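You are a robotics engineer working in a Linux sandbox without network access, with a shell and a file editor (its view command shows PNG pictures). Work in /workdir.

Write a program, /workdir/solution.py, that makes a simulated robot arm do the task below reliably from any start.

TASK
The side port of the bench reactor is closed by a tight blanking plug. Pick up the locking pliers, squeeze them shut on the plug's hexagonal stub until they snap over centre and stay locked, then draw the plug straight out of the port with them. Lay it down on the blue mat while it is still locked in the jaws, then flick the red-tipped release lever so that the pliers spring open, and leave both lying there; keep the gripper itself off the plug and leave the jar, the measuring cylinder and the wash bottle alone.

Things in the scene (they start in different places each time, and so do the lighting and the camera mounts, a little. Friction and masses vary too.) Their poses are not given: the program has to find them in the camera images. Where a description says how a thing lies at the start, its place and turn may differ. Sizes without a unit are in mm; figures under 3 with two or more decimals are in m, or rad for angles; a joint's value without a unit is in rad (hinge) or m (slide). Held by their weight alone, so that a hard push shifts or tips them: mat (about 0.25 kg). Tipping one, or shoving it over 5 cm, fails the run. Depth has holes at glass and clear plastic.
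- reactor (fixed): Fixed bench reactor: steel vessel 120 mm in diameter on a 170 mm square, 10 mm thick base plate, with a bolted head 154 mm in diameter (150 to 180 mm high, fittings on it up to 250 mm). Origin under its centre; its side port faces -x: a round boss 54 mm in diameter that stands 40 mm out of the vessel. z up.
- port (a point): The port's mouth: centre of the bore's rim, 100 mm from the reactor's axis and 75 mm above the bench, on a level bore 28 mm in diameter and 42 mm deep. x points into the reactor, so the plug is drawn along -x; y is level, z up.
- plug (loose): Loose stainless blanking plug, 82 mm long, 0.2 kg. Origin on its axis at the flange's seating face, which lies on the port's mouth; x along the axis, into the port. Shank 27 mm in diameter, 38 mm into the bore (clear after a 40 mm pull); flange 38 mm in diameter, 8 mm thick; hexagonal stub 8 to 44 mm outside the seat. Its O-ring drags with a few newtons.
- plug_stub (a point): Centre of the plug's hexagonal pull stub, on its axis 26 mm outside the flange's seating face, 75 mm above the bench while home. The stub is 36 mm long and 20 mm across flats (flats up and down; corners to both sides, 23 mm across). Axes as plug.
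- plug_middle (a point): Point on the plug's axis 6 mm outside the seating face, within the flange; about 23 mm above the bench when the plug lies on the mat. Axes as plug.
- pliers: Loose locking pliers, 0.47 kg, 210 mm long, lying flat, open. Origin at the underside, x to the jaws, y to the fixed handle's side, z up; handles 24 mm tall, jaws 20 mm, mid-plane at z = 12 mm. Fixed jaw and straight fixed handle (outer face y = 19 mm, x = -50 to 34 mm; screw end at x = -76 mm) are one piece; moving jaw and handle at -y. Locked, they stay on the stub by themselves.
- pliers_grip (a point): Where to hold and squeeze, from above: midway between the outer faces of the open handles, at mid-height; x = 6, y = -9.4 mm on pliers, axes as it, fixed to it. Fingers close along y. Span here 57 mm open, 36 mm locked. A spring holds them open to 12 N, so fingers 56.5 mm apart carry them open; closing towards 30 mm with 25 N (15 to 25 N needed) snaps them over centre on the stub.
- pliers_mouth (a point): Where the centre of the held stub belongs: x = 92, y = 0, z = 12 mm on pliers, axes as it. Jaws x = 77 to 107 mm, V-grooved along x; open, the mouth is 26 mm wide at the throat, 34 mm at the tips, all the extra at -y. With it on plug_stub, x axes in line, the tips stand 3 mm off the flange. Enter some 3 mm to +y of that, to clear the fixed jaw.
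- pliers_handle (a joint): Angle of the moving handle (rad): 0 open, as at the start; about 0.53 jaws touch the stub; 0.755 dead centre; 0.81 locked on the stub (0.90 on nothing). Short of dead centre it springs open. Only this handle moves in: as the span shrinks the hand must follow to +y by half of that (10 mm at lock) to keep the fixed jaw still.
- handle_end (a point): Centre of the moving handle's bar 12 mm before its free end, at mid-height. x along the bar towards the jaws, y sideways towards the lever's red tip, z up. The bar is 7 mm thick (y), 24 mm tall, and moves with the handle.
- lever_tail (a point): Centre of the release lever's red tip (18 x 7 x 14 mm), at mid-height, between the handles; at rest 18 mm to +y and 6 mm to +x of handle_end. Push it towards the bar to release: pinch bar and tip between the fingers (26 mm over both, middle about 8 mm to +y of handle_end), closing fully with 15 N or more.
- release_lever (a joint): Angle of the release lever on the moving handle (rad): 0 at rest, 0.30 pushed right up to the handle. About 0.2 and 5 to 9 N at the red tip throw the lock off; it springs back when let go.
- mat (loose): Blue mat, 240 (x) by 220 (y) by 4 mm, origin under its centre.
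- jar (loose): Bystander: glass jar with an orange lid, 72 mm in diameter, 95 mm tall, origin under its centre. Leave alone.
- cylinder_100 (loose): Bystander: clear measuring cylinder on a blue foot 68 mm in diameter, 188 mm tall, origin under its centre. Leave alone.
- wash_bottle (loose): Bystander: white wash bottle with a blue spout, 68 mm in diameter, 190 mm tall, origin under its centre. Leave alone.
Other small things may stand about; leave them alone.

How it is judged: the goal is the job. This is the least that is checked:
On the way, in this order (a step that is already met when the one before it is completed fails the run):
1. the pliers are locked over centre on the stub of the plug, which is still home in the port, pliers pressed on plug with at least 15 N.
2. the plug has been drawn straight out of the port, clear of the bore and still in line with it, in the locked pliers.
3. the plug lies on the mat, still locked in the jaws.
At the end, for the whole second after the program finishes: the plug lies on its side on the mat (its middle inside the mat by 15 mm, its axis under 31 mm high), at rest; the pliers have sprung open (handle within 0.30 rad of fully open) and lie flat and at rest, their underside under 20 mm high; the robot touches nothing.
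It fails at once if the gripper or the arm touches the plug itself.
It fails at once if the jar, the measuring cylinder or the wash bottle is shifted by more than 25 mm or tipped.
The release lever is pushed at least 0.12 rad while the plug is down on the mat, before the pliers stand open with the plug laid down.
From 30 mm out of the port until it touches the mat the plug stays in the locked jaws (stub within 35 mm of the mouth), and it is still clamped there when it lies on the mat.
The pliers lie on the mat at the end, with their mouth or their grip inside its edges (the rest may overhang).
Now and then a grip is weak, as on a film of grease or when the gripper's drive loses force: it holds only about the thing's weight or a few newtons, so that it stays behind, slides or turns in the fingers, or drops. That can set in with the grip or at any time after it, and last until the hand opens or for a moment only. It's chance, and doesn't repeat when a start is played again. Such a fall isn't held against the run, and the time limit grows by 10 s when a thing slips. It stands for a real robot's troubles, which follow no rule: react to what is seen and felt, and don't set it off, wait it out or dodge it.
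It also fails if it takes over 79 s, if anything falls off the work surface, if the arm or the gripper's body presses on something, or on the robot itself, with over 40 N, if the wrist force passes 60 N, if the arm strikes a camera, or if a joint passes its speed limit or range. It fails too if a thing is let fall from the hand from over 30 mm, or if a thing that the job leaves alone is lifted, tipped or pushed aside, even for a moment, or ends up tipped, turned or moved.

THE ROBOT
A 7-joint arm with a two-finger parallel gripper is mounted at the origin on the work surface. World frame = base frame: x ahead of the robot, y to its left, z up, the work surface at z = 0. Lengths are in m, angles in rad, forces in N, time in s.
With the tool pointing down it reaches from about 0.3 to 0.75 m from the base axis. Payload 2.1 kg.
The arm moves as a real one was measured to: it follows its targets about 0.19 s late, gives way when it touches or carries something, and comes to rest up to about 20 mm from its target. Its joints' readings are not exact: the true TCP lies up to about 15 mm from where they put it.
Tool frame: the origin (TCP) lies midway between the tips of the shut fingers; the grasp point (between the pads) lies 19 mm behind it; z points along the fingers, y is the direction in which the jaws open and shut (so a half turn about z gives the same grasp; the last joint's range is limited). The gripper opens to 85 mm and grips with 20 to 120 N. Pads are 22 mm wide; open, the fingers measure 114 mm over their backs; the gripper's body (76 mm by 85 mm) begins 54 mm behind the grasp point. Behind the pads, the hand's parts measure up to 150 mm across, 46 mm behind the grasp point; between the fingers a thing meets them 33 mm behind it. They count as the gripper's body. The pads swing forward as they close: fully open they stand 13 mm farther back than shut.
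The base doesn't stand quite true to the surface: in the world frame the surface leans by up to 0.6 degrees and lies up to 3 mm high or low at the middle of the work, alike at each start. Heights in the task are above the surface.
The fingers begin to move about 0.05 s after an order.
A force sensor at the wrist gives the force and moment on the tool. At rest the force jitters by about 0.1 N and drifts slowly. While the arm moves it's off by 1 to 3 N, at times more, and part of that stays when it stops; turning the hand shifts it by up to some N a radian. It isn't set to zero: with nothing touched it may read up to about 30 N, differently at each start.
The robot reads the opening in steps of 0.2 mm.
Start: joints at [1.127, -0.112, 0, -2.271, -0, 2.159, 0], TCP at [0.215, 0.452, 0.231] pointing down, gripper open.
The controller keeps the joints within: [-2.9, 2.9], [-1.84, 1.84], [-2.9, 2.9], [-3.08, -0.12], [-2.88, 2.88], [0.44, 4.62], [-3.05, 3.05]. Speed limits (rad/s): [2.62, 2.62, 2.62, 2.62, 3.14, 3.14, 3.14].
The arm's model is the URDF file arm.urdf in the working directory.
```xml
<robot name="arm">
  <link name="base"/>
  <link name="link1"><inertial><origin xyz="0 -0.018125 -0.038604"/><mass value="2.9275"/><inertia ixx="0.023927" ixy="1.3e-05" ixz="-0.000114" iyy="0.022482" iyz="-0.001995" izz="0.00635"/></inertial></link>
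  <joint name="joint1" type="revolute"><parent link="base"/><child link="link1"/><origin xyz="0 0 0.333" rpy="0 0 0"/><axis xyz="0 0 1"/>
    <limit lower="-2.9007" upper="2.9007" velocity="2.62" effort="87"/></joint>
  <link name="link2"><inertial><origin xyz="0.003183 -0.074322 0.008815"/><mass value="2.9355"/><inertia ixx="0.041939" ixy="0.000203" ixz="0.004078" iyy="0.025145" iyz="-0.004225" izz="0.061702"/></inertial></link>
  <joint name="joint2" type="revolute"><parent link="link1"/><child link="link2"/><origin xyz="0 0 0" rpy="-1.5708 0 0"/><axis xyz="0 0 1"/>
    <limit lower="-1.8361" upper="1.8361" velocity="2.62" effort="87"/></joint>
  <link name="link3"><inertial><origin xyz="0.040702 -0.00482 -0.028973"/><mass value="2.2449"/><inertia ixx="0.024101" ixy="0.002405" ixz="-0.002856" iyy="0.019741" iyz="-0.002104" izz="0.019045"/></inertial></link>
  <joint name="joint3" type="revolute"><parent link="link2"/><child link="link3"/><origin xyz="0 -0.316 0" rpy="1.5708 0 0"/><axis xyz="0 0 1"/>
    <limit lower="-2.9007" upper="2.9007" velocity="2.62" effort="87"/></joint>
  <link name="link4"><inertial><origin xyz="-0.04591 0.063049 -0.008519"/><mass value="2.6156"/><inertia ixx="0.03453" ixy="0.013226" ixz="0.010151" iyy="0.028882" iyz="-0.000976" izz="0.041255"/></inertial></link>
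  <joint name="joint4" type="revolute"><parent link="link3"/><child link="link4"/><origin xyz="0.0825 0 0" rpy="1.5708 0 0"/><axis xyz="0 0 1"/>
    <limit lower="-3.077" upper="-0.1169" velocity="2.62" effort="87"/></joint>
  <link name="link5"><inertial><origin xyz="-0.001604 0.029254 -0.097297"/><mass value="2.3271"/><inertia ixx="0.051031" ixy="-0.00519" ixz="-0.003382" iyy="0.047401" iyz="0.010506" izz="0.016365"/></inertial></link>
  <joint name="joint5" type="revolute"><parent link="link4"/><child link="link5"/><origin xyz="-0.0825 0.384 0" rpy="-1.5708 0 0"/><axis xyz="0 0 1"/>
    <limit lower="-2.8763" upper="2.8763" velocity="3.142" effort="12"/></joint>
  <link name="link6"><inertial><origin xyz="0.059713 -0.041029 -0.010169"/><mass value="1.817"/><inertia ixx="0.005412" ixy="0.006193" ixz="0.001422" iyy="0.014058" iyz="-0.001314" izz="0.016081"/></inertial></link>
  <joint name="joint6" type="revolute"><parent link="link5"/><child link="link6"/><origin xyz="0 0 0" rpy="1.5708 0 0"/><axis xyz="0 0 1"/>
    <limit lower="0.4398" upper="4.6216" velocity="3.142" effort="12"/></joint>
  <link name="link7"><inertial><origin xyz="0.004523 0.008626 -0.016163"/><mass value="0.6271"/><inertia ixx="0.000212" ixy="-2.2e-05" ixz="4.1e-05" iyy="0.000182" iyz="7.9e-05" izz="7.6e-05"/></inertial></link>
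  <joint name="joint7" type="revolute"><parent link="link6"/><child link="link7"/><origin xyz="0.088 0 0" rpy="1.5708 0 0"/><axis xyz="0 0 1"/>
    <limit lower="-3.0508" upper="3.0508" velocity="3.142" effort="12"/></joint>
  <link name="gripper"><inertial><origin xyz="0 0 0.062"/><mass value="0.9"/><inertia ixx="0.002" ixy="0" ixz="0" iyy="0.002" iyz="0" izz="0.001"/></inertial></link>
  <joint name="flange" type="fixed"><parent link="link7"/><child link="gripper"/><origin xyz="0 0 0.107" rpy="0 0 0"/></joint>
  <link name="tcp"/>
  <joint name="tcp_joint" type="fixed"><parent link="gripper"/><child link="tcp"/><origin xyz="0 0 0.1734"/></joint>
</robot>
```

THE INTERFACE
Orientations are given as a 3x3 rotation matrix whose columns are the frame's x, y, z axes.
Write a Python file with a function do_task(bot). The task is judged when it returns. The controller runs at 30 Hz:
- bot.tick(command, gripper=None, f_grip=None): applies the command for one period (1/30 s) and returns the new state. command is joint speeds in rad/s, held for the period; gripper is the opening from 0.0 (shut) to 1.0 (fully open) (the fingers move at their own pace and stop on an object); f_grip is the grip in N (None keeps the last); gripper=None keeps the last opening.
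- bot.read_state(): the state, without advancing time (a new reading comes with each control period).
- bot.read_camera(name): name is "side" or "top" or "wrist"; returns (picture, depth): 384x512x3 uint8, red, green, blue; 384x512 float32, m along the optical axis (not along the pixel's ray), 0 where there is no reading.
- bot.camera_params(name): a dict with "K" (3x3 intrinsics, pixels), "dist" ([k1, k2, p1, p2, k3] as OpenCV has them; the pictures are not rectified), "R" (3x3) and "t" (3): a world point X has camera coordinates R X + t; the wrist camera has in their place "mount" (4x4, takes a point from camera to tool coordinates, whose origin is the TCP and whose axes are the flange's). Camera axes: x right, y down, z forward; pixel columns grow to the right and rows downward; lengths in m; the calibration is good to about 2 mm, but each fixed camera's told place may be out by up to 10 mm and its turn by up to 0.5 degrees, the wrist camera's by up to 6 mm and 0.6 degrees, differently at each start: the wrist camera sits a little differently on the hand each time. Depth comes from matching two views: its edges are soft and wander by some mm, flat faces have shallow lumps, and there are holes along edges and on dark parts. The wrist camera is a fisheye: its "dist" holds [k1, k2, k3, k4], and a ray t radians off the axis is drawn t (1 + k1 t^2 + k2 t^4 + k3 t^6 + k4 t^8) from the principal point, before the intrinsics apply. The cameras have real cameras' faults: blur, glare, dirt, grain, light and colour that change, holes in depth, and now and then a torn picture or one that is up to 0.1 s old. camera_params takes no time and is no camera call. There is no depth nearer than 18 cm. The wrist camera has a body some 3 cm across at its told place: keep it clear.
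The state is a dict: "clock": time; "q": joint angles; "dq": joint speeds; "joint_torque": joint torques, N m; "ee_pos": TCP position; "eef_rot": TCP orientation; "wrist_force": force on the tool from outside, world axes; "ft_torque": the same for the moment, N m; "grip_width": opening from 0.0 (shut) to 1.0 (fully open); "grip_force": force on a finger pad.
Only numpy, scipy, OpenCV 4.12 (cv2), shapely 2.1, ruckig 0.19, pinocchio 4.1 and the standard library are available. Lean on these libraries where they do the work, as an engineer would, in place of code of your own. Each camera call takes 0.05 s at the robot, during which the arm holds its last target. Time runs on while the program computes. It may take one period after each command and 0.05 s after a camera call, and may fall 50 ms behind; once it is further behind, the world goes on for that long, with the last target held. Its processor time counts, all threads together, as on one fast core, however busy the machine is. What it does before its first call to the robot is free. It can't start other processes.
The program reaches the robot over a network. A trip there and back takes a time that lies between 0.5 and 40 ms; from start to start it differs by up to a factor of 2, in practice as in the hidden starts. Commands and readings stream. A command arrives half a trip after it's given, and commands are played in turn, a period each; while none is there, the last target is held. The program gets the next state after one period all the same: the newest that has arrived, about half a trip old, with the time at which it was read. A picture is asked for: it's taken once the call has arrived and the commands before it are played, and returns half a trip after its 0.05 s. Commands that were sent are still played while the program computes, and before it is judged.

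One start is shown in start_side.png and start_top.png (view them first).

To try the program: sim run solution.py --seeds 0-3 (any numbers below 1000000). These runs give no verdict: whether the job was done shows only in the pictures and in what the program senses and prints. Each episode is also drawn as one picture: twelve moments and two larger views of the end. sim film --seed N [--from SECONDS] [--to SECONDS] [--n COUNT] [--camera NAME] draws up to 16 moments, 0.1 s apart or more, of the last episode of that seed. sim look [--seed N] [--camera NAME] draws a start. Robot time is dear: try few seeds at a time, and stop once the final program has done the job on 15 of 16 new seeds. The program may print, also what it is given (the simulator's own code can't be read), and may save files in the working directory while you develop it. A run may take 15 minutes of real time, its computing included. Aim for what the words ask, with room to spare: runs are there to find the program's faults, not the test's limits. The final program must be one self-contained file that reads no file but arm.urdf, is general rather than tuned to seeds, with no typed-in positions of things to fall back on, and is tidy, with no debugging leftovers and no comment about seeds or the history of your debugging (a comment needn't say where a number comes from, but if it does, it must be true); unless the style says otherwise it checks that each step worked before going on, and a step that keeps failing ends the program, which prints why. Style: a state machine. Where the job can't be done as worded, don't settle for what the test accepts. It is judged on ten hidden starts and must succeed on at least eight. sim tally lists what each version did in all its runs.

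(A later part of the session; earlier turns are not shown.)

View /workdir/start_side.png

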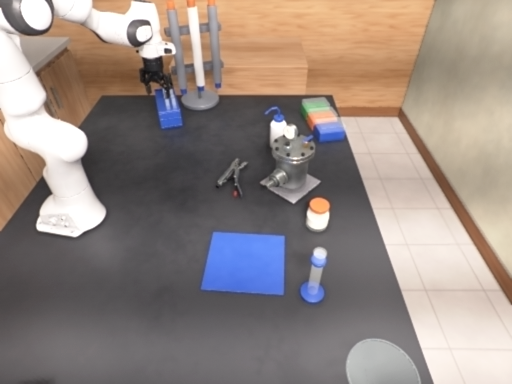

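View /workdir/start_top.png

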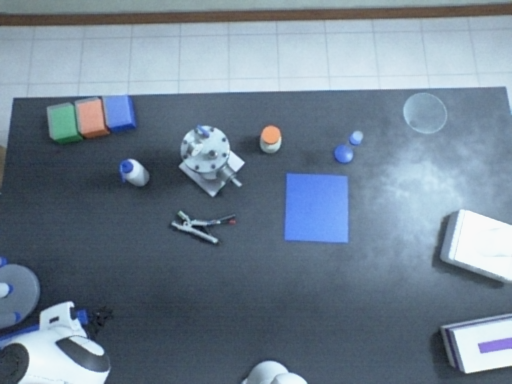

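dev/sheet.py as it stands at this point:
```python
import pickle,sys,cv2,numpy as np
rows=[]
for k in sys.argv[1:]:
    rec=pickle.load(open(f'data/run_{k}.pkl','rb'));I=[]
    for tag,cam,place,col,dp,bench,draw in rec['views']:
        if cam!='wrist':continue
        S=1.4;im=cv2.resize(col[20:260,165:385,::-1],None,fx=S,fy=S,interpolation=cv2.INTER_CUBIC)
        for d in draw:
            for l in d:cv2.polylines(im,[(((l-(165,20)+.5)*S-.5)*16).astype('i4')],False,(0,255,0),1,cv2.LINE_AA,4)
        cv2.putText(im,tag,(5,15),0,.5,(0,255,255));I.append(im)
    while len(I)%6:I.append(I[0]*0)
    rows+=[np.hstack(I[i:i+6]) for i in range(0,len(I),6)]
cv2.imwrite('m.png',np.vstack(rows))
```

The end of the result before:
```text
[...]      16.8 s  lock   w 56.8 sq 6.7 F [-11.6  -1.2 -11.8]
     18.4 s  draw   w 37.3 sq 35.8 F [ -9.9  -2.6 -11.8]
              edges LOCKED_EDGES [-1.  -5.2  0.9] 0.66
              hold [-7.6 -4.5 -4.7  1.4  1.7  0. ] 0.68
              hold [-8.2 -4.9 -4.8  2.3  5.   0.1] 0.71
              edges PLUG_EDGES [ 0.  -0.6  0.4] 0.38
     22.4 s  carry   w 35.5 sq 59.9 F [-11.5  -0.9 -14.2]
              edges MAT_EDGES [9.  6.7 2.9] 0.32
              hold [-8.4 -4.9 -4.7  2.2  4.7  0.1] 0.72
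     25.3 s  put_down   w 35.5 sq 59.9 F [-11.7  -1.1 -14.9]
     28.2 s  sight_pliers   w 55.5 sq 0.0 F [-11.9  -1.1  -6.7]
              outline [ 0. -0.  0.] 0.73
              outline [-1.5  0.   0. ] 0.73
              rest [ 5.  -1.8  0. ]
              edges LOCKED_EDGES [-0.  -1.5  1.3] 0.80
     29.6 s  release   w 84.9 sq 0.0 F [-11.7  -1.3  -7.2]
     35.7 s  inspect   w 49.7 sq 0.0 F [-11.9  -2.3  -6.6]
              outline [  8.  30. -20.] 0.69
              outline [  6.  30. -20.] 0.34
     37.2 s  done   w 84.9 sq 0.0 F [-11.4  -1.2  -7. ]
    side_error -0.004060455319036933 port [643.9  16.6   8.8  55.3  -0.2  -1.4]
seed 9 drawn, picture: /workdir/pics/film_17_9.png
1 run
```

View /workdir/pics/film_17_9.png

```bash
cd /workdir; python3 dev/sheet.py 63484; sim film --seed 9 --from 31.5 --to 36 --n 16 --camera wrist
```

View /workdir/m.png

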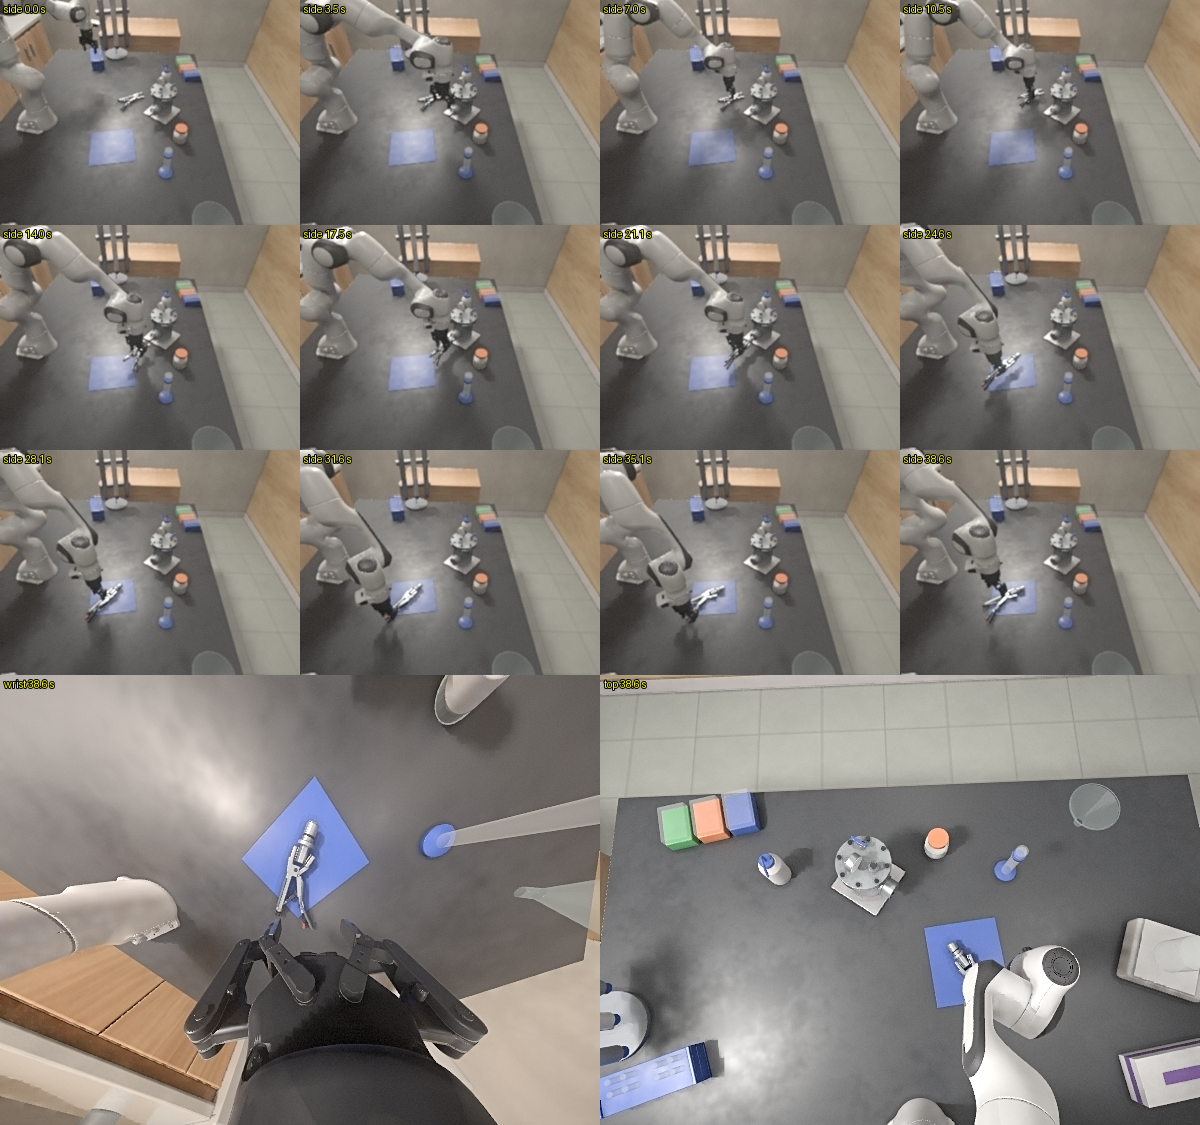

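```text
picture: /workdir/pics/part_0_9.png
```

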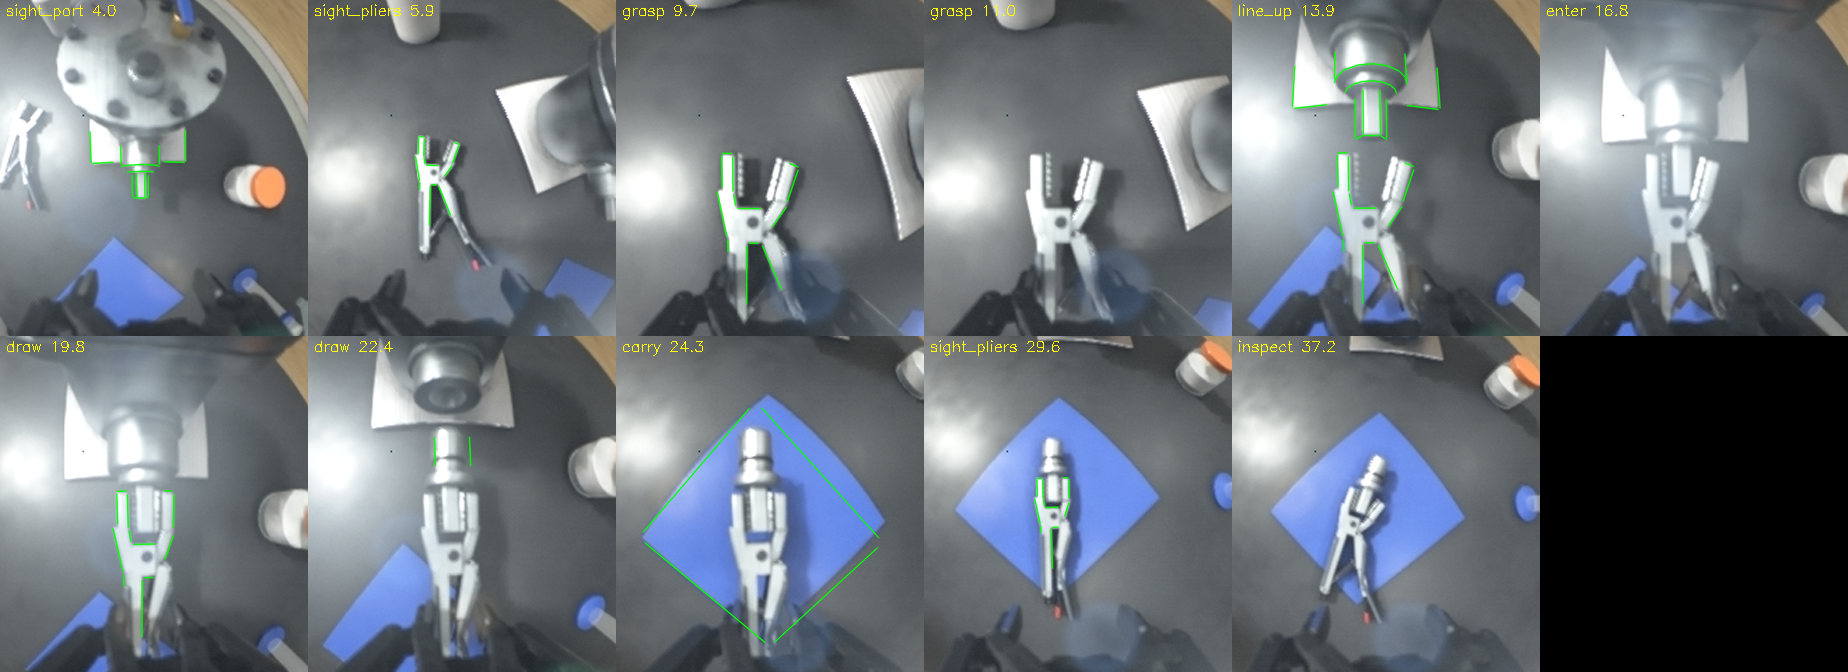

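View /workdir/pics/part_0_9.png

```bash
cd /workdir; cat > dev/lg.py <<'E'
import pickle,sys
exec(open('dev/a_geom.py').read())
np.set_printoptions(precision=1,suppress=True,linewidth=190)
def desc(T):
    r=pin.rpy.matrixToRpy(T[:3,:3]);return np.r_[T[:3,3]*1e3,np.degrees(r[::-1])]
rec=pickle.load(open(f'data/run_{sys.argv[1]}.pkl','rb'));a,b,n=map(float,sys.argv[2:5]);H0=None
for s,st,g,op in [l for l in rec['log'] if a<=l[1]['clock']<=b][::int(n)]:
    H=pin.SE3(st['eef_rot'],st['ee_pos']).homogeneous@np.diag([-1.,1,-1,1])
    if H0 is None:H0=H;f0=st['wrist_force'];t0=st['ft_torque'];print(desc(H0))
    R=H0[:3,:3].T
    print('%.2f %-9s'%(st['clock'],s),desc(inv(H0)@H),'err',desc(inv(g)@H)[:3],'F',R@(st['wrist_force']-f0),'M',R@(st['ft_torque']-t0)*100,'w %.1f/%.1f %.1f'%(op*85,st['grip_width']*85,st['grip_force']))
E
python3 dev/lg.py 63484 14.8 35.7 4
```

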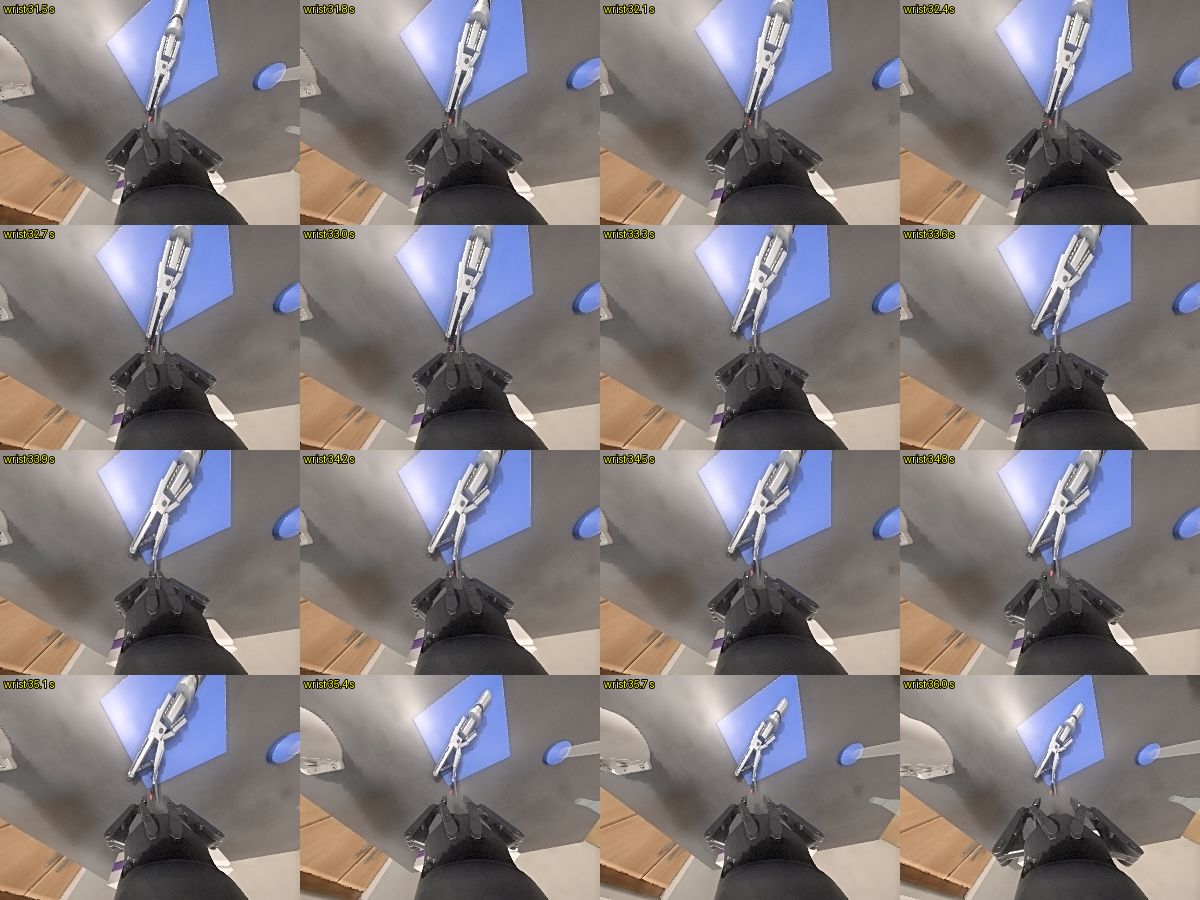

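```text
[572.1 -86.   71.8  55.3  -0.3  -1.4]
14.81 enter     [ 0.  0.  0.  0. -0.  0.] err [ 0.5 -0.5 -0.2] F [0. 0. 0.] M [0. 0. 0.] w 56.7/56.8 6.6
14.94 enter     [-0. -0.  0. -0. -0.  0.] err [ 0.  -0.5 -0.2] F [ 0.3  0.  -0.2] M [ 1.2 -4.1 -0.1] w 56.7/56.8 6.7
15.07 enter     [ 0.1  0.3 -0.  -0.1  0.   0. ] err [-1.8 -0.1 -0.3] F [ 0.3  0.4 -0.4] M [ 0.2  1.  -0.1] w 56.7/56.8 6.7
15.21 enter     [ 1.8  1.   0.2 -0.1  0.   0.1] err [-3.5  0.9 -0.1] F [-0.3  0.3 -0.3] M [ 0.9  1.4 -0.2] w 56.7/56.8 6.7
15.34 enter     [ 6.2  1.6  1.4 -0.1  0.   0. ] err [-3.5  1.8  1.2] F [-0.2  0.5 -0.9] M [ 2.6 -0.7  0.1] w 56.7/56.8 6.7
15.47 enter     [11.8  1.3  2.4 -0.1 -0.   0. ] err [-2.6  1.9  2.2] F [-0.1  0.5 -0.5] M [ 2.3 -4.3 -0.8] w 56.7/56.8 6.7
15.61 enter     [16.4  0.5  2.  -0.1  0.  -0. ] err [-2.7  1.5  1.8] F [0.1 0.5 0.4] M [ 1.  -2.9 -0.1] w 56.7/56.8 6.7
15.74 enter     [20.5 -0.2  0.9 -0.2  0.   0. ] err [-3.2  1.1  0.7] F [0.2 0.  0.1] M [ 0.9 -1.3 -0.7] w 56.7/56.8 6.7
15.88 enter     [25.  -0.8  0.4 -0.2  0.   0.1] err [-3.4  0.8  0.2] F [-0.4 -0.6 -0.4] M [ 0.  -1.3 -0.3] w 56.7/56.8 6.7
16.01 enter     [30.1 -1.2  0.7 -0.2  0.   0.1] err [-2.7  0.8  0.5] F [ 0.2  0.5 -0.2] M [ 0.7 -3.5 -0.3] w 56.7/56.8 6.7
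16.14 enter     [34.8 -1.5  1.1 -0.2  0.   0. ] err [-1.3  0.8  0.9] F [ 0.7 -0.1 -0.3] M [-3.7 -1.  -2.6] w 56.7/56.8 6.6
16.27 enter     [37.1 -2.   0.9 -0.2  0.   0. ] err [-0.8  0.4  0.7] F [0.5 0.1 0.2] M [-0.  -5.2 -0.5] w 56.7/56.8 6.9
16.41 enter     [37.7 -2.3  0.4 -0.2  0.   0. ] err [-0.7  0.1  0.2] F [ 0.4  0.3 -0.2] M [-0.2 -3.9 -0.9] w 56.7/56.8 6.7
16.54 enter     [37.7 -2.3  0.2 -0.2  0.   0. ] err [-0.7  0.2  0.1] F [ 0.1 -0.1 -0.1] M [ 0.3 -2.9 -0.4] w 56.7/56.8 6.7
16.89 lock      [38.2 -2.3  0.4 -0.1  0.   0. ] err [-0.2  0.2  0.2] F [ 0.1  0.2 -0.2] M [ 0.9 -2.7 -0.6] w 56.7/56.8 6.7
17.02 lock      [38.2 -2.3  0.4 -0.1  0.   0. ] err [-0.2 -0.   0. ] F [-0.5 -0.6 -0.1] M [-17.1   5.9  -8. ] w 53.9/55.2 14.6
17.16 lock      [38.1 -2.5  0.6 -0.4  0.   0. ] err [-0.3 -0.8 -0.4] F [-0.7 -2.2  0.1] M [-56.6  19.8 -15.8] w 51.1/52.2 11.4
17.29 lock      [38.  -2.8  1.  -0.4 -0.  -0. ] err [-0.4 -1.7 -0.5] F [-1.3 -1.5  0.2] M [-38.8  42.  -16.4] w 48.3/49.4 7.1
17.43 lock      [37.8 -2.9  1.4 -0.4  0.  -0. ] err [-0.6 -2.4 -0.6] F [-2.4 -1.6  1.6] M [-34.3  57.2 -21.3] w 45.5/46.8 12.9
17.56 lock      [37.5 -2.9  1.7 -0.4  0.  -0. ] err [-1.  -3.  -0.7] F [-2.4 -2.3  0.1] M [-58.2  74.1 -38.5] w 42.7/43.9 13.7
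17.69 lock      [37.6 -1.8  1.8 -0.4  0.1  0. ] err [-0.8 -3.4 -1.1] F [-2.4  3.8  1.1] M [124.2  42.    4.5] w 39.9/41.0 1.6
17.82 lock      [38.   0.1  3.6 -0.4  0.  -0. ] err [-0.4 -2.9  0.4] F [-1.  -1.3  0.1] M [-36.8  40.3 -22.6] w 37.1/38.5 22.3
17.96 lock      [38.   0.2  4.3 -0.5  0.  -0. ] err [-0.5 -3.5  0.9] F [ 0.3 -2.1 -0.5] M [-58.    7.2 -27.9] w 34.3/37.3 35.6
18.09 lock      [38.   0.4  4.2 -0.5  0.  -0. ] err [-0.5 -3.4  0.8] F [ 0.  -2.1 -0.4] M [-65.7  13.6 -30.9] w 31.5/37.3 35.8
18.23 lock      [38.   0.4  4.2 -0.5  0.  -0. ] err [-0.4 -3.4  0.8] F [ 0.  -2.1 -0.2] M [-65.6  14.5 -31.3] w 30.0/37.3 35.8
18.36 lock      [38.   0.4  4.2 -0.5  0.  -0. ] err [-0.4 -3.4  0.8] F [ 0.  -2.1 -0.3] M [-65.3  14.2 -30.7] w 30.0/37.3 35.8
18.49 draw      [38.   0.4  4.2 -0.5  0.  -0. ] err [-0.4 -3.4  0.8] F [-0.6 -2.1  0.1] M [-63.3  30.1 -33.7] w 30.0/35.5 62.0
18.62 draw      [38.   0.4  4.2 -0.5  0.  -0. ] err [-0.5 -3.4  0.8] F [-0.8 -2.3  0.1] M [-63.6  32.2 -33.8] w 30.0/35.5 62.0
18.76 draw      [38.   0.4  4.2 -0.5  0.  -0. ] err [-0.4 -3.4  0.8] F [-0.5 -2.2  0.1] M [-64.3  32.6 -33.1] w 30.0/35.5 62.0
18.89 draw      [38.   0.4  4.2 -0.5  0.  -0. ] err [-0.4 -3.4  0.8] F [-0.6 -2.2  0.1] M [-64.6  31.9 -33.3] w 30.0/35.5 62.0
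19.02 draw      [38.   0.4  4.2 -0.5  0.  -0. ] err [-0.3 -2.7  0.6] F [-0.6 -2.   0.3] M [-63.8  32.5 -33. ] w 30.0/35.5 62.0
19.16 draw      [38.   0.3  4.2 -0.5  0.  -0. ] err [-0.2 -1.2  0.3] F [-0.6 -2.1  0.1] M [-62.6  27.7 -33. ] w 30.0/35.5 61.9
19.29 draw      [38.   0.2  4.3 -0.5  0.  -0. ] err [-0.1 -0.2  0.1] F [-0.4 -1.7  0.1] M [-50.6  25.2 -30. ] w 30.0/35.5 61.8
19.43 draw      [38.   0.2  4.3 -0.5  0.  -0. ] err [-0.  -0.2  0.1] F [-0.2 -1.6 -0.1] M [-43.4  23.5 -27.3] w 30.0/35.5 61.7
19.56 draw      [38.   0.2  4.3 -0.5  0.  -0. ] err [-0.  -0.2  0.1] F [-0.3 -1.5 -0.1] M [-44.6  22.8 -28.1] w 30.0/35.5 61.7
19.85 draw      [38.   0.2  4.3 -0.5  0.  -0. ] err [ 0.  -0.2  0.1] F [-0.3 -1.5 -0. ] M [-44.5  22.2 -27.7] w 30.0/35.5 61.7
19.98 draw      [37.9  0.1  4.3 -0.5  0.  -0. ] err [ 0.9 -0.3  0.1] F [ 1.1 -1.1 -0. ] M [-38.2 -13.7 -26.3] w 30.0/35.5 61.6
20.12 draw      [37.7 -0.1  4.4 -0.5  0.  -0.1] err [ 3.3 -0.4  0.1] F [ 2.8 -1.  -0.2] M [-26.8 -58.4 -21.7] w 30.0/35.5 61.2
20.25 draw      [37.4 -0.4  4.6 -0.6 -0.  -0.1] err [ 7.4 -0.7  0.3] F [ 4.4 -0.1 -0.3] M [  -5.8 -106.6  -12.7] w 30.0/35.5 60.7
20.38 draw      [35.9 -0.4  4.6 -0.6 -0.  -0.1] err [11.  -0.7  0.3] F [ 5.4  0.4 -0.2] M [  -3.  -114.6   -9.5] w 30.0/35.5 60.5
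20.52 draw      [30.1 -0.5  4.  -0.6 -0.  -0.1] err [10.6 -0.7 -0.3] F [ 4.2 -0.8 -0.6] M [  -4.6 -103.    -6.4] w 30.0/35.5 60.5
20.65 draw      [22.1 -0.6  3.4 -0.6  0.   0. ] err [ 8.  -0.9 -0.9] F [ 4.3 -0.5 -0.6] M [ -0.7 -93.2  -2.1] w 30.0/35.5 60.4
20.78 draw      [16.  -0.5  3.5 -0.6  0.1  0.1] err [ 7.1 -0.8 -0.8] F [ 3.3  0.1 -1.3] M [ -5.9 -82.1  -4.7] w 30.0/35.5 60.3
20.92 draw      [11.1 -0.2  3.5 -0.7  0.1  0.1] err [ 7.6 -0.5 -0.8] F [ 1.6  0.1 -1.2] M [ -4.  -20.2  -7.1] w 30.0/35.5 60.7
21.05 draw      [ 2.5  0.3  2.3 -0.8  0.2  0.3] err [ 4.4 -0.  -2. ] F [-0.1 -0.4 -0.5] M [-8.2  0.8 -5.1] w 30.0/35.5 60.8
21.18 draw      [-5.5  0.3  1.7 -0.7  0.3  0.5] err [ 1.7 -0.  -2.6] F [-1.   0.  -3.4] M [-6.3 54.7  5.2] w 30.0/35.5 59.9
21.32 draw      [-10.    0.5   2.2  -0.7   0.3   0.4] err [ 2.5  0.1 -2.2] F [-0.1  0.2 -3.2] M [-4.  23.7 -0.6] w 30.0/35.5 60.0
21.45 draw      [-13.2   0.6   3.2  -0.7   0.3   0.3] err [ 4.6  0.3 -1.1] F [ 0.1  0.7 -2.4] M [-2.4 19.4 -0.7] w 30.0/35.5 60.0
21.58 draw      [-18.4   0.8   3.4  -0.6   0.3   0.4] err [ 4.3  0.5 -1. ] F [ 0.1  0.  -2.8] M [-2.2 24.4 -0.6] w 30.0/35.5 59.8
21.72 draw      [-24.2   0.6   2.9  -0.7   0.3   0.4] err [ 1.8  0.3 -1.5] F [-0.1 -0.1 -2.8] M [-3.5 29.9  0.3] w 30.0/35.5 59.9
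21.85 draw      [-27.3   0.4   2.6  -0.7   0.3   0.4] err [ 0.3 -0.  -1.8] F [ 0.1  0.3 -2.5] M [-3.8 31.5  0.4] w 30.0/35.5 59.9
21.98 draw      [-27.5   0.4   2.7  -0.7   0.3   0.4] err [ 0.4  0.  -1.7] F [ 0.1  0.3 -2.6] M [-4.5 27.9 -0.7] w 30.0/35.5 59.9
22.12 draw      [-27.5   0.3   2.8  -0.7   0.3   0.4] err [ 0.4 -0.1 -1.5] F [ 0.5  0.4 -2.7] M [-1.9 23.7 -0.5] w 30.0/35.5 59.9
22.41 draw      [-27.5   0.2   3.1  -0.7   0.3   0.3] err [ 0.5 -0.1 -1.2] F [ 0.6  0.4 -2.7] M [-2.2 23.4 -0.6] w 30.0/35.5 59.9
22.59 carry     [-27.5   0.3   3.2  -0.7   0.3   0.3] err [ 1.4 -0.4 -1.1] F [ 0.6  0.  -2.7] M [-3.6 23.4 -0.6] w 30.0/35.5 59.9
22.73 carry     [-29.3   1.2   3.2  -0.6   0.3   0.3] err [ 6.3 -2.3 -1.1] F [ 1.   0.1 -3.2] M [-8.1  8.6 -1.9] w 30.0/35.5 59.9
22.86 carry     [-39.2   5.1   2.9  -0.7   0.3   0.3] err [11.9 -4.8 -1.1] F [ 1.2 -0.4 -2. ] M [-10.8   2.4  -2.3] w 30.0/35.5 59.9
22.99 carry     [-60.4  13.2   2.6  -0.8   0.4   0.4] err [14.3 -6.5 -1.1] F [ 3.3 -0.1 -3.2] M [-10.3   8.8  -1.1] w 30.0/35.5 59.9
23.12 carry     [-89.   24.6   2.6  -0.9   0.5   0.6] err [12.6 -6.3 -0.7] F [-1.9 -0.8 -2.7] M [-5.7 25.8 -0.9] w 30.0/35.5 59.9
23.26 carry     [-117.2   36.8    3.    -1.     0.5    0.8] err [11.5 -5.4  0. ] F [-1.1 -0.3 -2.4] M [-4.1 30.  -0.4] w 30.0/35.5 59.9
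23.39 carry     [-142.7   48.4    3.2   -1.1    0.6    1. ] err [13.1 -5.   0.6] F [-0.2 -0.9 -3.4] M [-5.6 24.2 -1.3] w 30.0/35.5 59.9
23.52 carry     [-168.2   59.4    2.9   -1.2    0.6    1.1] err [13.2 -4.6  0.6] F [ 0.7 -0.9 -0.5] M [-5.  24.3 -0.9] w 30.0/35.5 59.9
23.66 carry     [-192.8   69.3    2.3   -1.3    0.6    1.3] err [ 7.7 -2.8  0.2] F [-0.1  0.7 -3. ] M [-0.9 41.   0.5] w 30.0/35.5 59.9
23.79 carry     [-209.1   75.7    2.1   -1.5    0.7    1.5] err [ 1.5 -0.9  0. ] F [-0.4  1.  -3. ] M [-0.4 48.1  1.2] w 30.0/35.5 59.9
23.93 carry     [-213.9   77.7    2.3   -1.5    0.7    1.5] err [-0.6 -0.   0.3] F [-0.4  0.6 -2.6] M [-4.  39.2  0.1] w 30.0/35.5 59.9
24.06 carry     [-213.    77.5    2.4   -1.4    0.7    1.4] err [ 0.3 -0.2  0.4] F [ 0.5  0.3 -2.7] M [-5.2 22.9 -0.4] w 30.0/35.5 59.9
24.43 carry     [-212.9   77.5    2.4   -1.4    0.6    1.4] err [ 0.5 -0.1  0.4] F [ 0.2  0.2 -2.6] M [-8.7 25.2 -0.7] w 30.0/35.5 59.9
24.57 carry     [-212.9   77.5    2.4   -1.4    0.6    1.4] err [0.5 0.2 1.4] F [ 0.5  0.1 -2.5] M [-7.  26.6 -0.9] w 30.0/35.5 59.9
24.70 carry     [-212.8   76.8    0.7   -1.5    0.5    1.3] err [1.  1.  4.7] F [ 0.6  0.7 -2. ] M [-3.8 23.9 -0.9] w 30.0/35.5 59.9
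24.83 carry     [-213.2   74.6   -5.9   -1.5    0.     0.9] err [1.3 1.2 6.8] F [ 1.3  0.8 -2.9] M [-5.4 25.8 -2. ] w 30.0/35.5 59.9
24.97 carry     [-214.7   72.2  -16.8   -1.5   -0.5    0.5] err [0.7 1.5 5.3] F [ 1.   0.8 -2.4] M [-6.2 31.7 -0.6] w 30.0/35.5 59.9
25.10 carry     [-215.9   70.8  -27.3   -1.5   -1.     0.3] err [-0.1  1.9  1.6] F [ 0.3  0.9 -2.8] M [-1.2 37.7 -0.2] w 30.0/35.5 59.9
25.23 carry     [-216.    69.2  -32.5   -1.4   -1.3    0.1] err [-0.   1.  -1.3] F [ 0.3  0.3 -3.6] M [-1.4 35.4 -1. ] w 30.0/35.5 59.8
25.37 put_down  [-215.8   67.5  -32.    -1.4   -1.3   -0. ] err [ 0.2 -0.6 -0.7] F [ 0.1 -0.2 -2.3] M [-8.2 35.3 -1.9] w 30.0/35.5 59.9
25.50 put_down  [-215.8   66.8  -30.9   -1.4   -1.3   -0.1] err [ 0.3 -1.4  0.4] F [ 0.2 -0.  -2.3] M [-4.8 35.1 -2. ] w 30.0/35.5 59.9
25.63 put_down  [-215.8   66.7  -30.9   -1.4   -1.3   -0.1] err [ 0.3 -1.4  0.8] F [ 0.3  0.1 -2.5] M [-3.4 36.4 -1.7] w 30.0/35.5 59.9
25.77 put_down  [-215.8   67.   -31.2   -1.4   -1.3   -0.1] err [ 0.3 -1.2  2. ] F [-0.1  0.2 -2.4] M [-2.1 36.3 -1.3] w 30.0/35.5 60.0
25.90 put_down  [-215.9   68.   -33.3   -1.5   -1.3    0.1] err [ 0.2 -0.3  3. ] F [ 0.6  0.4 -2.4] M [ 2.4 35.1 -0.9] w 30.0/35.5 59.9
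26.03 put_down  [-216.1   68.1  -37.1   -1.5   -1.3    0. ] err [ 0.  -0.3  3.5] F [ 0.5  0.5 -2.2] M [-1.7 35.5 -0.5] w 30.0/35.5 59.9
26.17 put_down  [-216.4   68.2  -42.    -1.5   -1.3   -0. ] err [-0.2 -0.3  3.3] F [-0.  -0.2 -2.2] M [-0.4 37.8 -0.9] w 30.0/35.5 60.2
26.30 put_down  [-216.3   66.9  -42.6   -1.4   -1.4   -0.2] err [-0.  -1.7  7.3] F [-0.   1.3  2.8] M [38.  26.4  8.9] w 30.0/35.5 60.1
26.43 put_down  [-216.3   66.3  -42.5   -1.3   -1.4   -0.3] err [ 0.1 -2.2  7.2] F [0.4 0.4 0.8] M [11.9 18.5  5.4] w 30.0/35.5 60.1
26.57 put_down  [-216.2   66.2  -42.8   -1.3   -1.4   -0.4] err [ 0.1 -2.   5.3] F [0.  2.3 6. ] M [62.2 24.4 11.7] w 30.0/35.5 60.2
26.70 put_down  [-216.3   66.2  -42.7   -1.3   -1.4   -0.4] err [ 0.1 -1.2  2.4] F [-0.1  2.4  5.3] M [63.  24.4 11.3] w 30.0/35.5 60.1
26.83 put_down  [-216.3   66.   -42.4   -1.3   -1.4   -0.4] err [ 0.1 -0.9  0.6] F [ 0.4  1.1 -0.4] M [24.8 22.   7. ] w 30.0/35.5 60.0
26.97 put_down  [-216.2   65.9  -42.4   -1.3   -1.4   -0.4] err [ 0.1 -0.8  0.3] F [ 0.4  1.  -0.5] M [26.7 22.6  8.6] w 30.0/35.5 60.0
27.10 put_down  [-216.3   66.   -42.5   -1.3   -1.4   -0.4] err [ 0.1 -0.8  0.3] F [ 0.4 -0.2  4.7] M [-1.1  2.  -0.8] w 55.5/46.3 0.0
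27.23 put_down  [-216.2   66.   -42.5   -1.3   -1.4   -0.4] err [ 0.1 -0.8  0.3] F [ 0.4 -0.1  4.8] M [-3.7  1.5 -0.1] w 55.5/55.5 0.0
27.37 put_down  [-216.2   66.   -42.5   -1.3   -1.4   -0.4] err [ 0.1 -0.8  0.1] F [ 0.1 -0.1  4.7] M [-2.1  1.2 -0.7] w 55.5/55.5 0.0
27.50 put_down  [-216.2   65.7  -42.    -1.3   -1.4   -0.4] err [ 0.1 -1.  -2.5] F [0.4 0.7 4.2] M [ 2.1  1.6 -0.2] w 55.5/55.5 0.0
27.63 put_down  [-215.9   64.7  -37.1   -1.3   -1.5   -0.5] err [ 0.3 -1.7 -7.9] F [0.  0.1 3.9] M [-0.3  1.8 -0.3] w 55.5/55.5 0.0
27.77 put_down  [-215.1   64.5  -23.9   -1.3   -1.6   -0.4] err [ 0.9 -1.6 -9.2] F [0.5 0.4 3.9] M [ 0.   1.6 -1. ] w 55.5/55.5 0.0
27.90 put_down  [-215.3   64.2   -7.    -1.3   -1.6   -0.4] err [ 0.8 -1.6 -5.4] F [-0.4  0.4  3.8] M [-0.9  1.7 -0.4] w 55.5/55.5 0.0
28.03 put_down  [-215.6   64.8    5.4   -1.3   -1.6   -0.5] err [ 0.5 -0.9  0.5] F [0.1 0.8 4.8] M [0.8 2.6 0.1] w 55.5/55.5 0.0
28.17 put_down  [-215.6   65.1    8.1   -1.3   -1.6   -0.4] err [ 0.6 -0.6  2.3] F [0.3 0.6 5. ] M [ 4.9  1.9 -0.7] w 55.5/55.5 0.0
28.30 sight_pliers [-215.7   66.4    5.9   -1.3   -1.5   -0.2] err [ 1.3  1.2 -1.2] F [ 0.7 -0.   3.5] M [ 1.3  1.2 -0.6] w 85.0/66.1 0.0
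28.43 sight_pliers [-218.    65.     7.8   -1.3   -1.4   -0.3] err [ 5.2  2.3 -8.2] F [0.9 0.6 3.9] M [ 2.  -3.8 -0.8] w 85.0/83.8 0.0
28.57 sight_pliers [-227.9   60.8   20.4   -1.2   -0.8    0.1] err [  6.9   2.6 -11.4] F [ 1.3 -0.6  1.7] M [-0.8 -2.4 -1.4] w 85.0/84.9 0.0
28.70 sight_pliers [-241.8   55.3   40.4   -0.7   -0.2    0.7] err [ 4.3  1.4 -6.7] F [ 0.1 -0.9  5.2] M [-4.2  2.6 -0.4] w 85.0/84.9 0.0
28.83 sight_pliers [-251.6   51.2   55.9   -0.2    0.1    1. ] err [ 0.  -0.4  1.1] F [-1.4  0.4  5.8] M [-5.6  6.6  0.1] w 85.0/84.9 0.0
28.97 sight_pliers [-252.9   51.1   58.    -0.1    0.2    1.1] err [-0.6 -0.2  2.3] F [-0.2 -0.5  4.6] M [-6.2  1.2 -0.5] w 85.0/84.9 0.0
29.10 sight_pliers [-251.9   52.5   55.     0.     0.2    1.5] err [ 0.4  1.2 -0.7] F [ 0.6 -0.1  4.5] M [-4.4 -3.8 -0.4] w 85.0/84.9 0.0
29.23 sight_pliers [-251.9   52.5   54.5    0.     0.2    1.5] err [ 0.4  1.2 -1.1] F [ 0.1 -0.1  4.4] M [-4.3 -1.  -0.2] w 85.0/84.9 0.0
29.37 sight_pliers [-251.9   51.4   55.4    0.     0.2    1.4] err [ 0.4  0.1 -0.3] F [0.2 0.  4.7] M [-5.7 -1.1  0.3] w 85.0/84.9 0.0
29.77 release   [-251.9   51.3   55.4    0.     0.2    1.4] err [ 0.6 -0.   0.1] F [0.3 0.2 4.6] M [-4.2 -1.6 -0.3] w 46.0/79.5 0.0
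29.91 release   [-252.5   51.3   55.2    0.1    0.2    1.4] err [3.2 0.2 3.3] F [1.  0.2 5.3] M [-3.5 -5.5 -1.2] w 46.0/61.1 0.0
30.04 release   [-258.1   50.7   50.9    1.6    0.3    1.2] err [ 6.5 -0.2  8.5] F [2.2 0.6 5.4] M [-3.5 -7.  -0.1] w 46.0/46.1 0.0
30.18 release   [-270.6   50.2   38.2    4.7    0.4    1. ] err [ 7.8 -0.4 10.6] F [ 2.  -0.9  5.8] M [-3.6 -4.7  1.4] w 46.0/45.9 0.0
30.31 release   [-287.1   49.9   20.2    8.7    0.4    0.7] err [ 6.6 -0.3  8.8] F [ 1.1 -2.5  4.2] M [-3.5  0.   1.7] w 46.0/45.9 0.0
30.44 release   [-301.8   48.9    3.1   12.5    0.5    0.5] err [ 4.4 -0.4  5.2] F [-1.9 -1.9  4.8] M [-4.3  1.9  3.7] w 46.0/45.9 0.0
30.57 release   [-311.2   48.3   -8.2   15.2    0.5    0.3] err [ 2.1 -0.2  1.4] F [-1.4 -0.3  3.8] M [-3.3  2.3  4.8] w 46.0/45.9 0.0
30.71 release   [-314.4   47.5  -11.5   16.2    0.6    0.3] err [ 0.7 -0.5  0.1] F [-0.7 -0.6  4.1] M [-5.   0.7  4.8] w 46.0/45.9 0.0
30.84 release   [-314.5   47.3  -11.5   16.3    0.6    0.2] err [ 0.6 -0.7  0.2] F [-0.4 -0.2  4.4] M [-4.2 -2.6  5.1] w 46.0/45.9 0.0
30.98 release   [-314.7   47.3  -11.4   16.3    0.6    0.2] err [ 0.4 -0.6  0.2] F [-0.6 -0.2  4.6] M [-3.8 -1.7  4.8] w 46.0/45.9 0.0
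31.11 release   [-314.9   47.4  -11.5   16.2    0.6    0.2] err [ 0.2 -0.5  1.2] F [-0.6 -0.2  4.6] M [-2.8 -1.7  5.2] w 46.0/45.9 0.0
31.24 release   [-314.9   47.5  -12.4   16.2    0.6    0.3] err [ 0.3 -0.3  3.4] F [-0.2  0.1  4.8] M [-3.2 -2.2  4.3] w 46.0/45.9 0.0
31.38 release   [-315.    47.4  -16.5   16.2    0.6    0.2] err [ 0.2 -0.5  5.2] F [-0.7 -0.1  5. ] M [-3.3 -1.4  4.8] w 46.0/45.9 0.0
31.51 release   [-315.    47.6  -24.3   16.2    0.6    0.2] err [ 0.3 -0.3  5.1] F [-1.2 -0.   4.7] M [-4.  -2.   4.6] w 46.0/45.9 0.0
31.64 release   [-315.2   48.3  -33.5   16.2    0.6    0.2] err [0.5 0.4 3.9] F [0.5 0.3 3.3] M [-2.9 -2.3  4.7] w 46.0/45.9 0.0
31.77 release   [-315.3   48.4  -41.6   16.2    0.5    0.3] err [0.5 0.5 2.9] F [-0.6  0.6  4.1] M [-2.7 -1.5  4.8] w 46.0/45.9 0.0
31.91 release   [-315.4   47.8  -47.3   16.2    0.5    0.2] err [ 0.3 -0.2  1.9] F [-0.9 -0.4  4.7] M [-3.2 -1.8  4.7] w 46.0/45.9 0.0
32.04 release   [-315.4   47.4  -50.3   16.2    0.6    0.2] err [ 0.2 -0.5  1. ] F [-0.3 -0.3  4.5] M [-4.8 -2.   4.8] w 46.0/45.9 0.0
32.17 release   [-315.4   47.7  -51.2   16.2    0.5    0.2] err [ 0.3 -0.3  0.4] F [-0.4 -0.1  4.3] M [-2.4 -2.1  4.2] w 46.0/45.9 0.0
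32.31 release   [-315.4   47.6  -51.2   16.2    0.5    0.2] err [ 0.2 -0.3  0.4] F [-0.6 -0.2  4.3] M [-3.4 -1.4  4.6] w 46.0/45.9 0.0
32.44 release   [-315.5   47.7  -51.2   16.2    0.5    0.2] err [ 0.2 -0.2  0.4] F [-0.6 -0.3  4.4] M [-3.7 -2.2  4.9] w 37.6/40.1 0.0
32.58 release   [-315.9   47.7  -51.2   16.2    0.6    0.2] err [-0.2 -0.1  0.4] F [-0.9  1.3  5.5] M [31.9  3.9  4.7] w 32.8/34.4 0.6
32.71 release   [-316.2   47.7  -51.2   16.1    0.6    0.2] err [-0.5  0.   0.4] F [-1.4  0.9  5.7] M [31.9 20.4  6.4] w 28.0/29.6 0.7
32.84 release   [-316.2   47.7  -51.2   16.1    0.6    0.2] err [-0.5  0.   0.4] F [-1.4  0.3  5.4] M [13.6 14.8  5.9] w 23.2/24.8 1.3
32.98 release   [-316.3   47.3  -51.1   16.1    0.6    0.2] err [-0.7 -0.3  0.6] F [-0.6 -0.7  6.9] M [-10.1   3.4  15.8] w 18.4/20.2 8.3
33.11 release   [-316.3   47.1  -50.9   16.2    0.6    0.2] err [-0.8 -0.5  0.7] F [-0.4 -1.3  5.9] M [-33.  -10.3   6.3] w 13.6/15.4 2.8
33.24 release   [-316.3   46.9  -50.9   16.2    0.6    0.1] err [-0.8 -0.7  0.8] F [-0.   0.3  5.6] M [ 13.3 -21.6   5.6] w 8.8/10.4 1.0
33.38 release   [-316.3   46.9  -50.9   16.2    0.6    0.2] err [-0.8 -0.7  0.8] F [-1.5  1.7  6.1] M [51.8  9.2 50.7] w 4.0/6.6 29.9
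33.51 release   [-316.3   47.2  -51.    16.3    0.6    0.2] err [-0.8 -0.5  0.7] F [-0.4  0.6  6.6] M [ 15.4 -10.6  25.5] w 0.0/6.3 29.0
33.64 release   [-316.3   47.2  -51.    16.3    0.6    0.2] err [-0.8 -0.5  0.7] F [-0.4  0.5  6.6] M [ 13.8 -13.2  32. ] w 0.0/6.3 30.0
33.77 release   [-316.3   47.2  -51.    16.3    0.6    0.2] err [-0.8 -0.5  0.7] F [-0.6  0.8  7.2] M [ 24.1 -12.5  36.3] w 6.3/6.3 30.8
33.91 release   [-316.3   47.2  -51.    16.3    0.6    0.2] err [-0.8 -0.5  0.7] F [0.1 0.1 6.3] M [ 14.2 -20.1   5.7] w 12.3/10.2 0.9
34.04 release   [-316.3   47.1  -51.    16.3    0.6    0.2] err [-0.8 -0.5  0.7] F [-1.1  0.5  4.9] M [8.2 6.4 5.4] w 18.3/16.2 0.6
34.17 release   [-316.3   47.2  -51.    16.3    0.6    0.2] err [-0.8 -0.5  0.7] F [-1.1 -0.4  3.7] M [-12.6   7.2   5.8] w 24.3/22.1 0.7
34.31 release   [-316.3   47.2  -51.1   16.3    0.6    0.2] err [-0.7 -0.4  0.6] F [-0.8 -0.2  4.3] M [-3.1 -1.4  4.5] w 30.3/28.3 0.0
34.44 release   [-316.3   47.3  -51.1   16.3    0.6    0.2] err [-0.7 -0.4  0.5] F [-0.7 -0.1  4.3] M [-2.  -2.6  4.4] w 36.3/34.2 0.0
34.58 release   [-316.3   47.3  -51.1   16.3    0.6    0.2] err [-0.7 -0.4  0.6] F [-0.8 -0.   4.3] M [-2.2 -2.1  4.9] w 42.3/40.1 0.0
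34.71 release   [-316.3   47.3  -51.1   16.3    0.6    0.2] err [-0.7 -0.4  0.5] F [-0.6 -0.1  4.5] M [-3.7 -1.5  4.9] w 48.3/46.3 0.0
34.84 release   [-316.3   47.2  -51.1   16.3    0.6    0.2] err [-0.7 -0.4  0.1] F [-0.7 -0.1  4.4] M [-2.3 -1.8  4.6] w 49.8/49.7 0.0
34.98 release   [-316.3   46.9  -50.6   16.3    0.7    0.1] err [-0.8 -0.6 -4. ] F [-0.6  0.4  3.9] M [-0.9 -2.5  4.3] w 49.8/49.7 0.0
35.11 release   [-316.5   45.5  -44.5   16.3    0.7    0. ] err [ -1.3  -1.6 -10.3] F [-1.4  0.4  3.9] M [-3.2 -2.2  4.6] w 49.8/49.7 0.0
35.24 release   [-316.5   45.3  -29.2   16.3    0.7    0.2] err [ -1.3  -1.4 -11.4] F [ 0.4 -0.3  4.6] M [-3.3 -1.5  4.8] w 49.8/49.7 0.0
35.38 release   [-316.5   45.4  -10.3   16.2    0.7    0.2] err [-1.3 -1.  -7.1] F [-0.4 -0.9  4.5] M [-3.9 -1.9  4.5] w 49.8/49.7 0.0
35.51 release   [-316.4   46.2    3.6   16.2    0.7    0.1] err [-0.9  0.  -0.9] F [-1.1 -0.1  4.8] M [-1.2 -2.2  4.4] w 49.8/49.7 0.0
35.64 release   [-316.3   46.5    7.2   16.2    0.7    0.1] err [-0.9  0.3  1.4] F [-0.9 -0.5  4.5] M [-8.  -1.3  4.9] w 49.8/49.7 0.0
```

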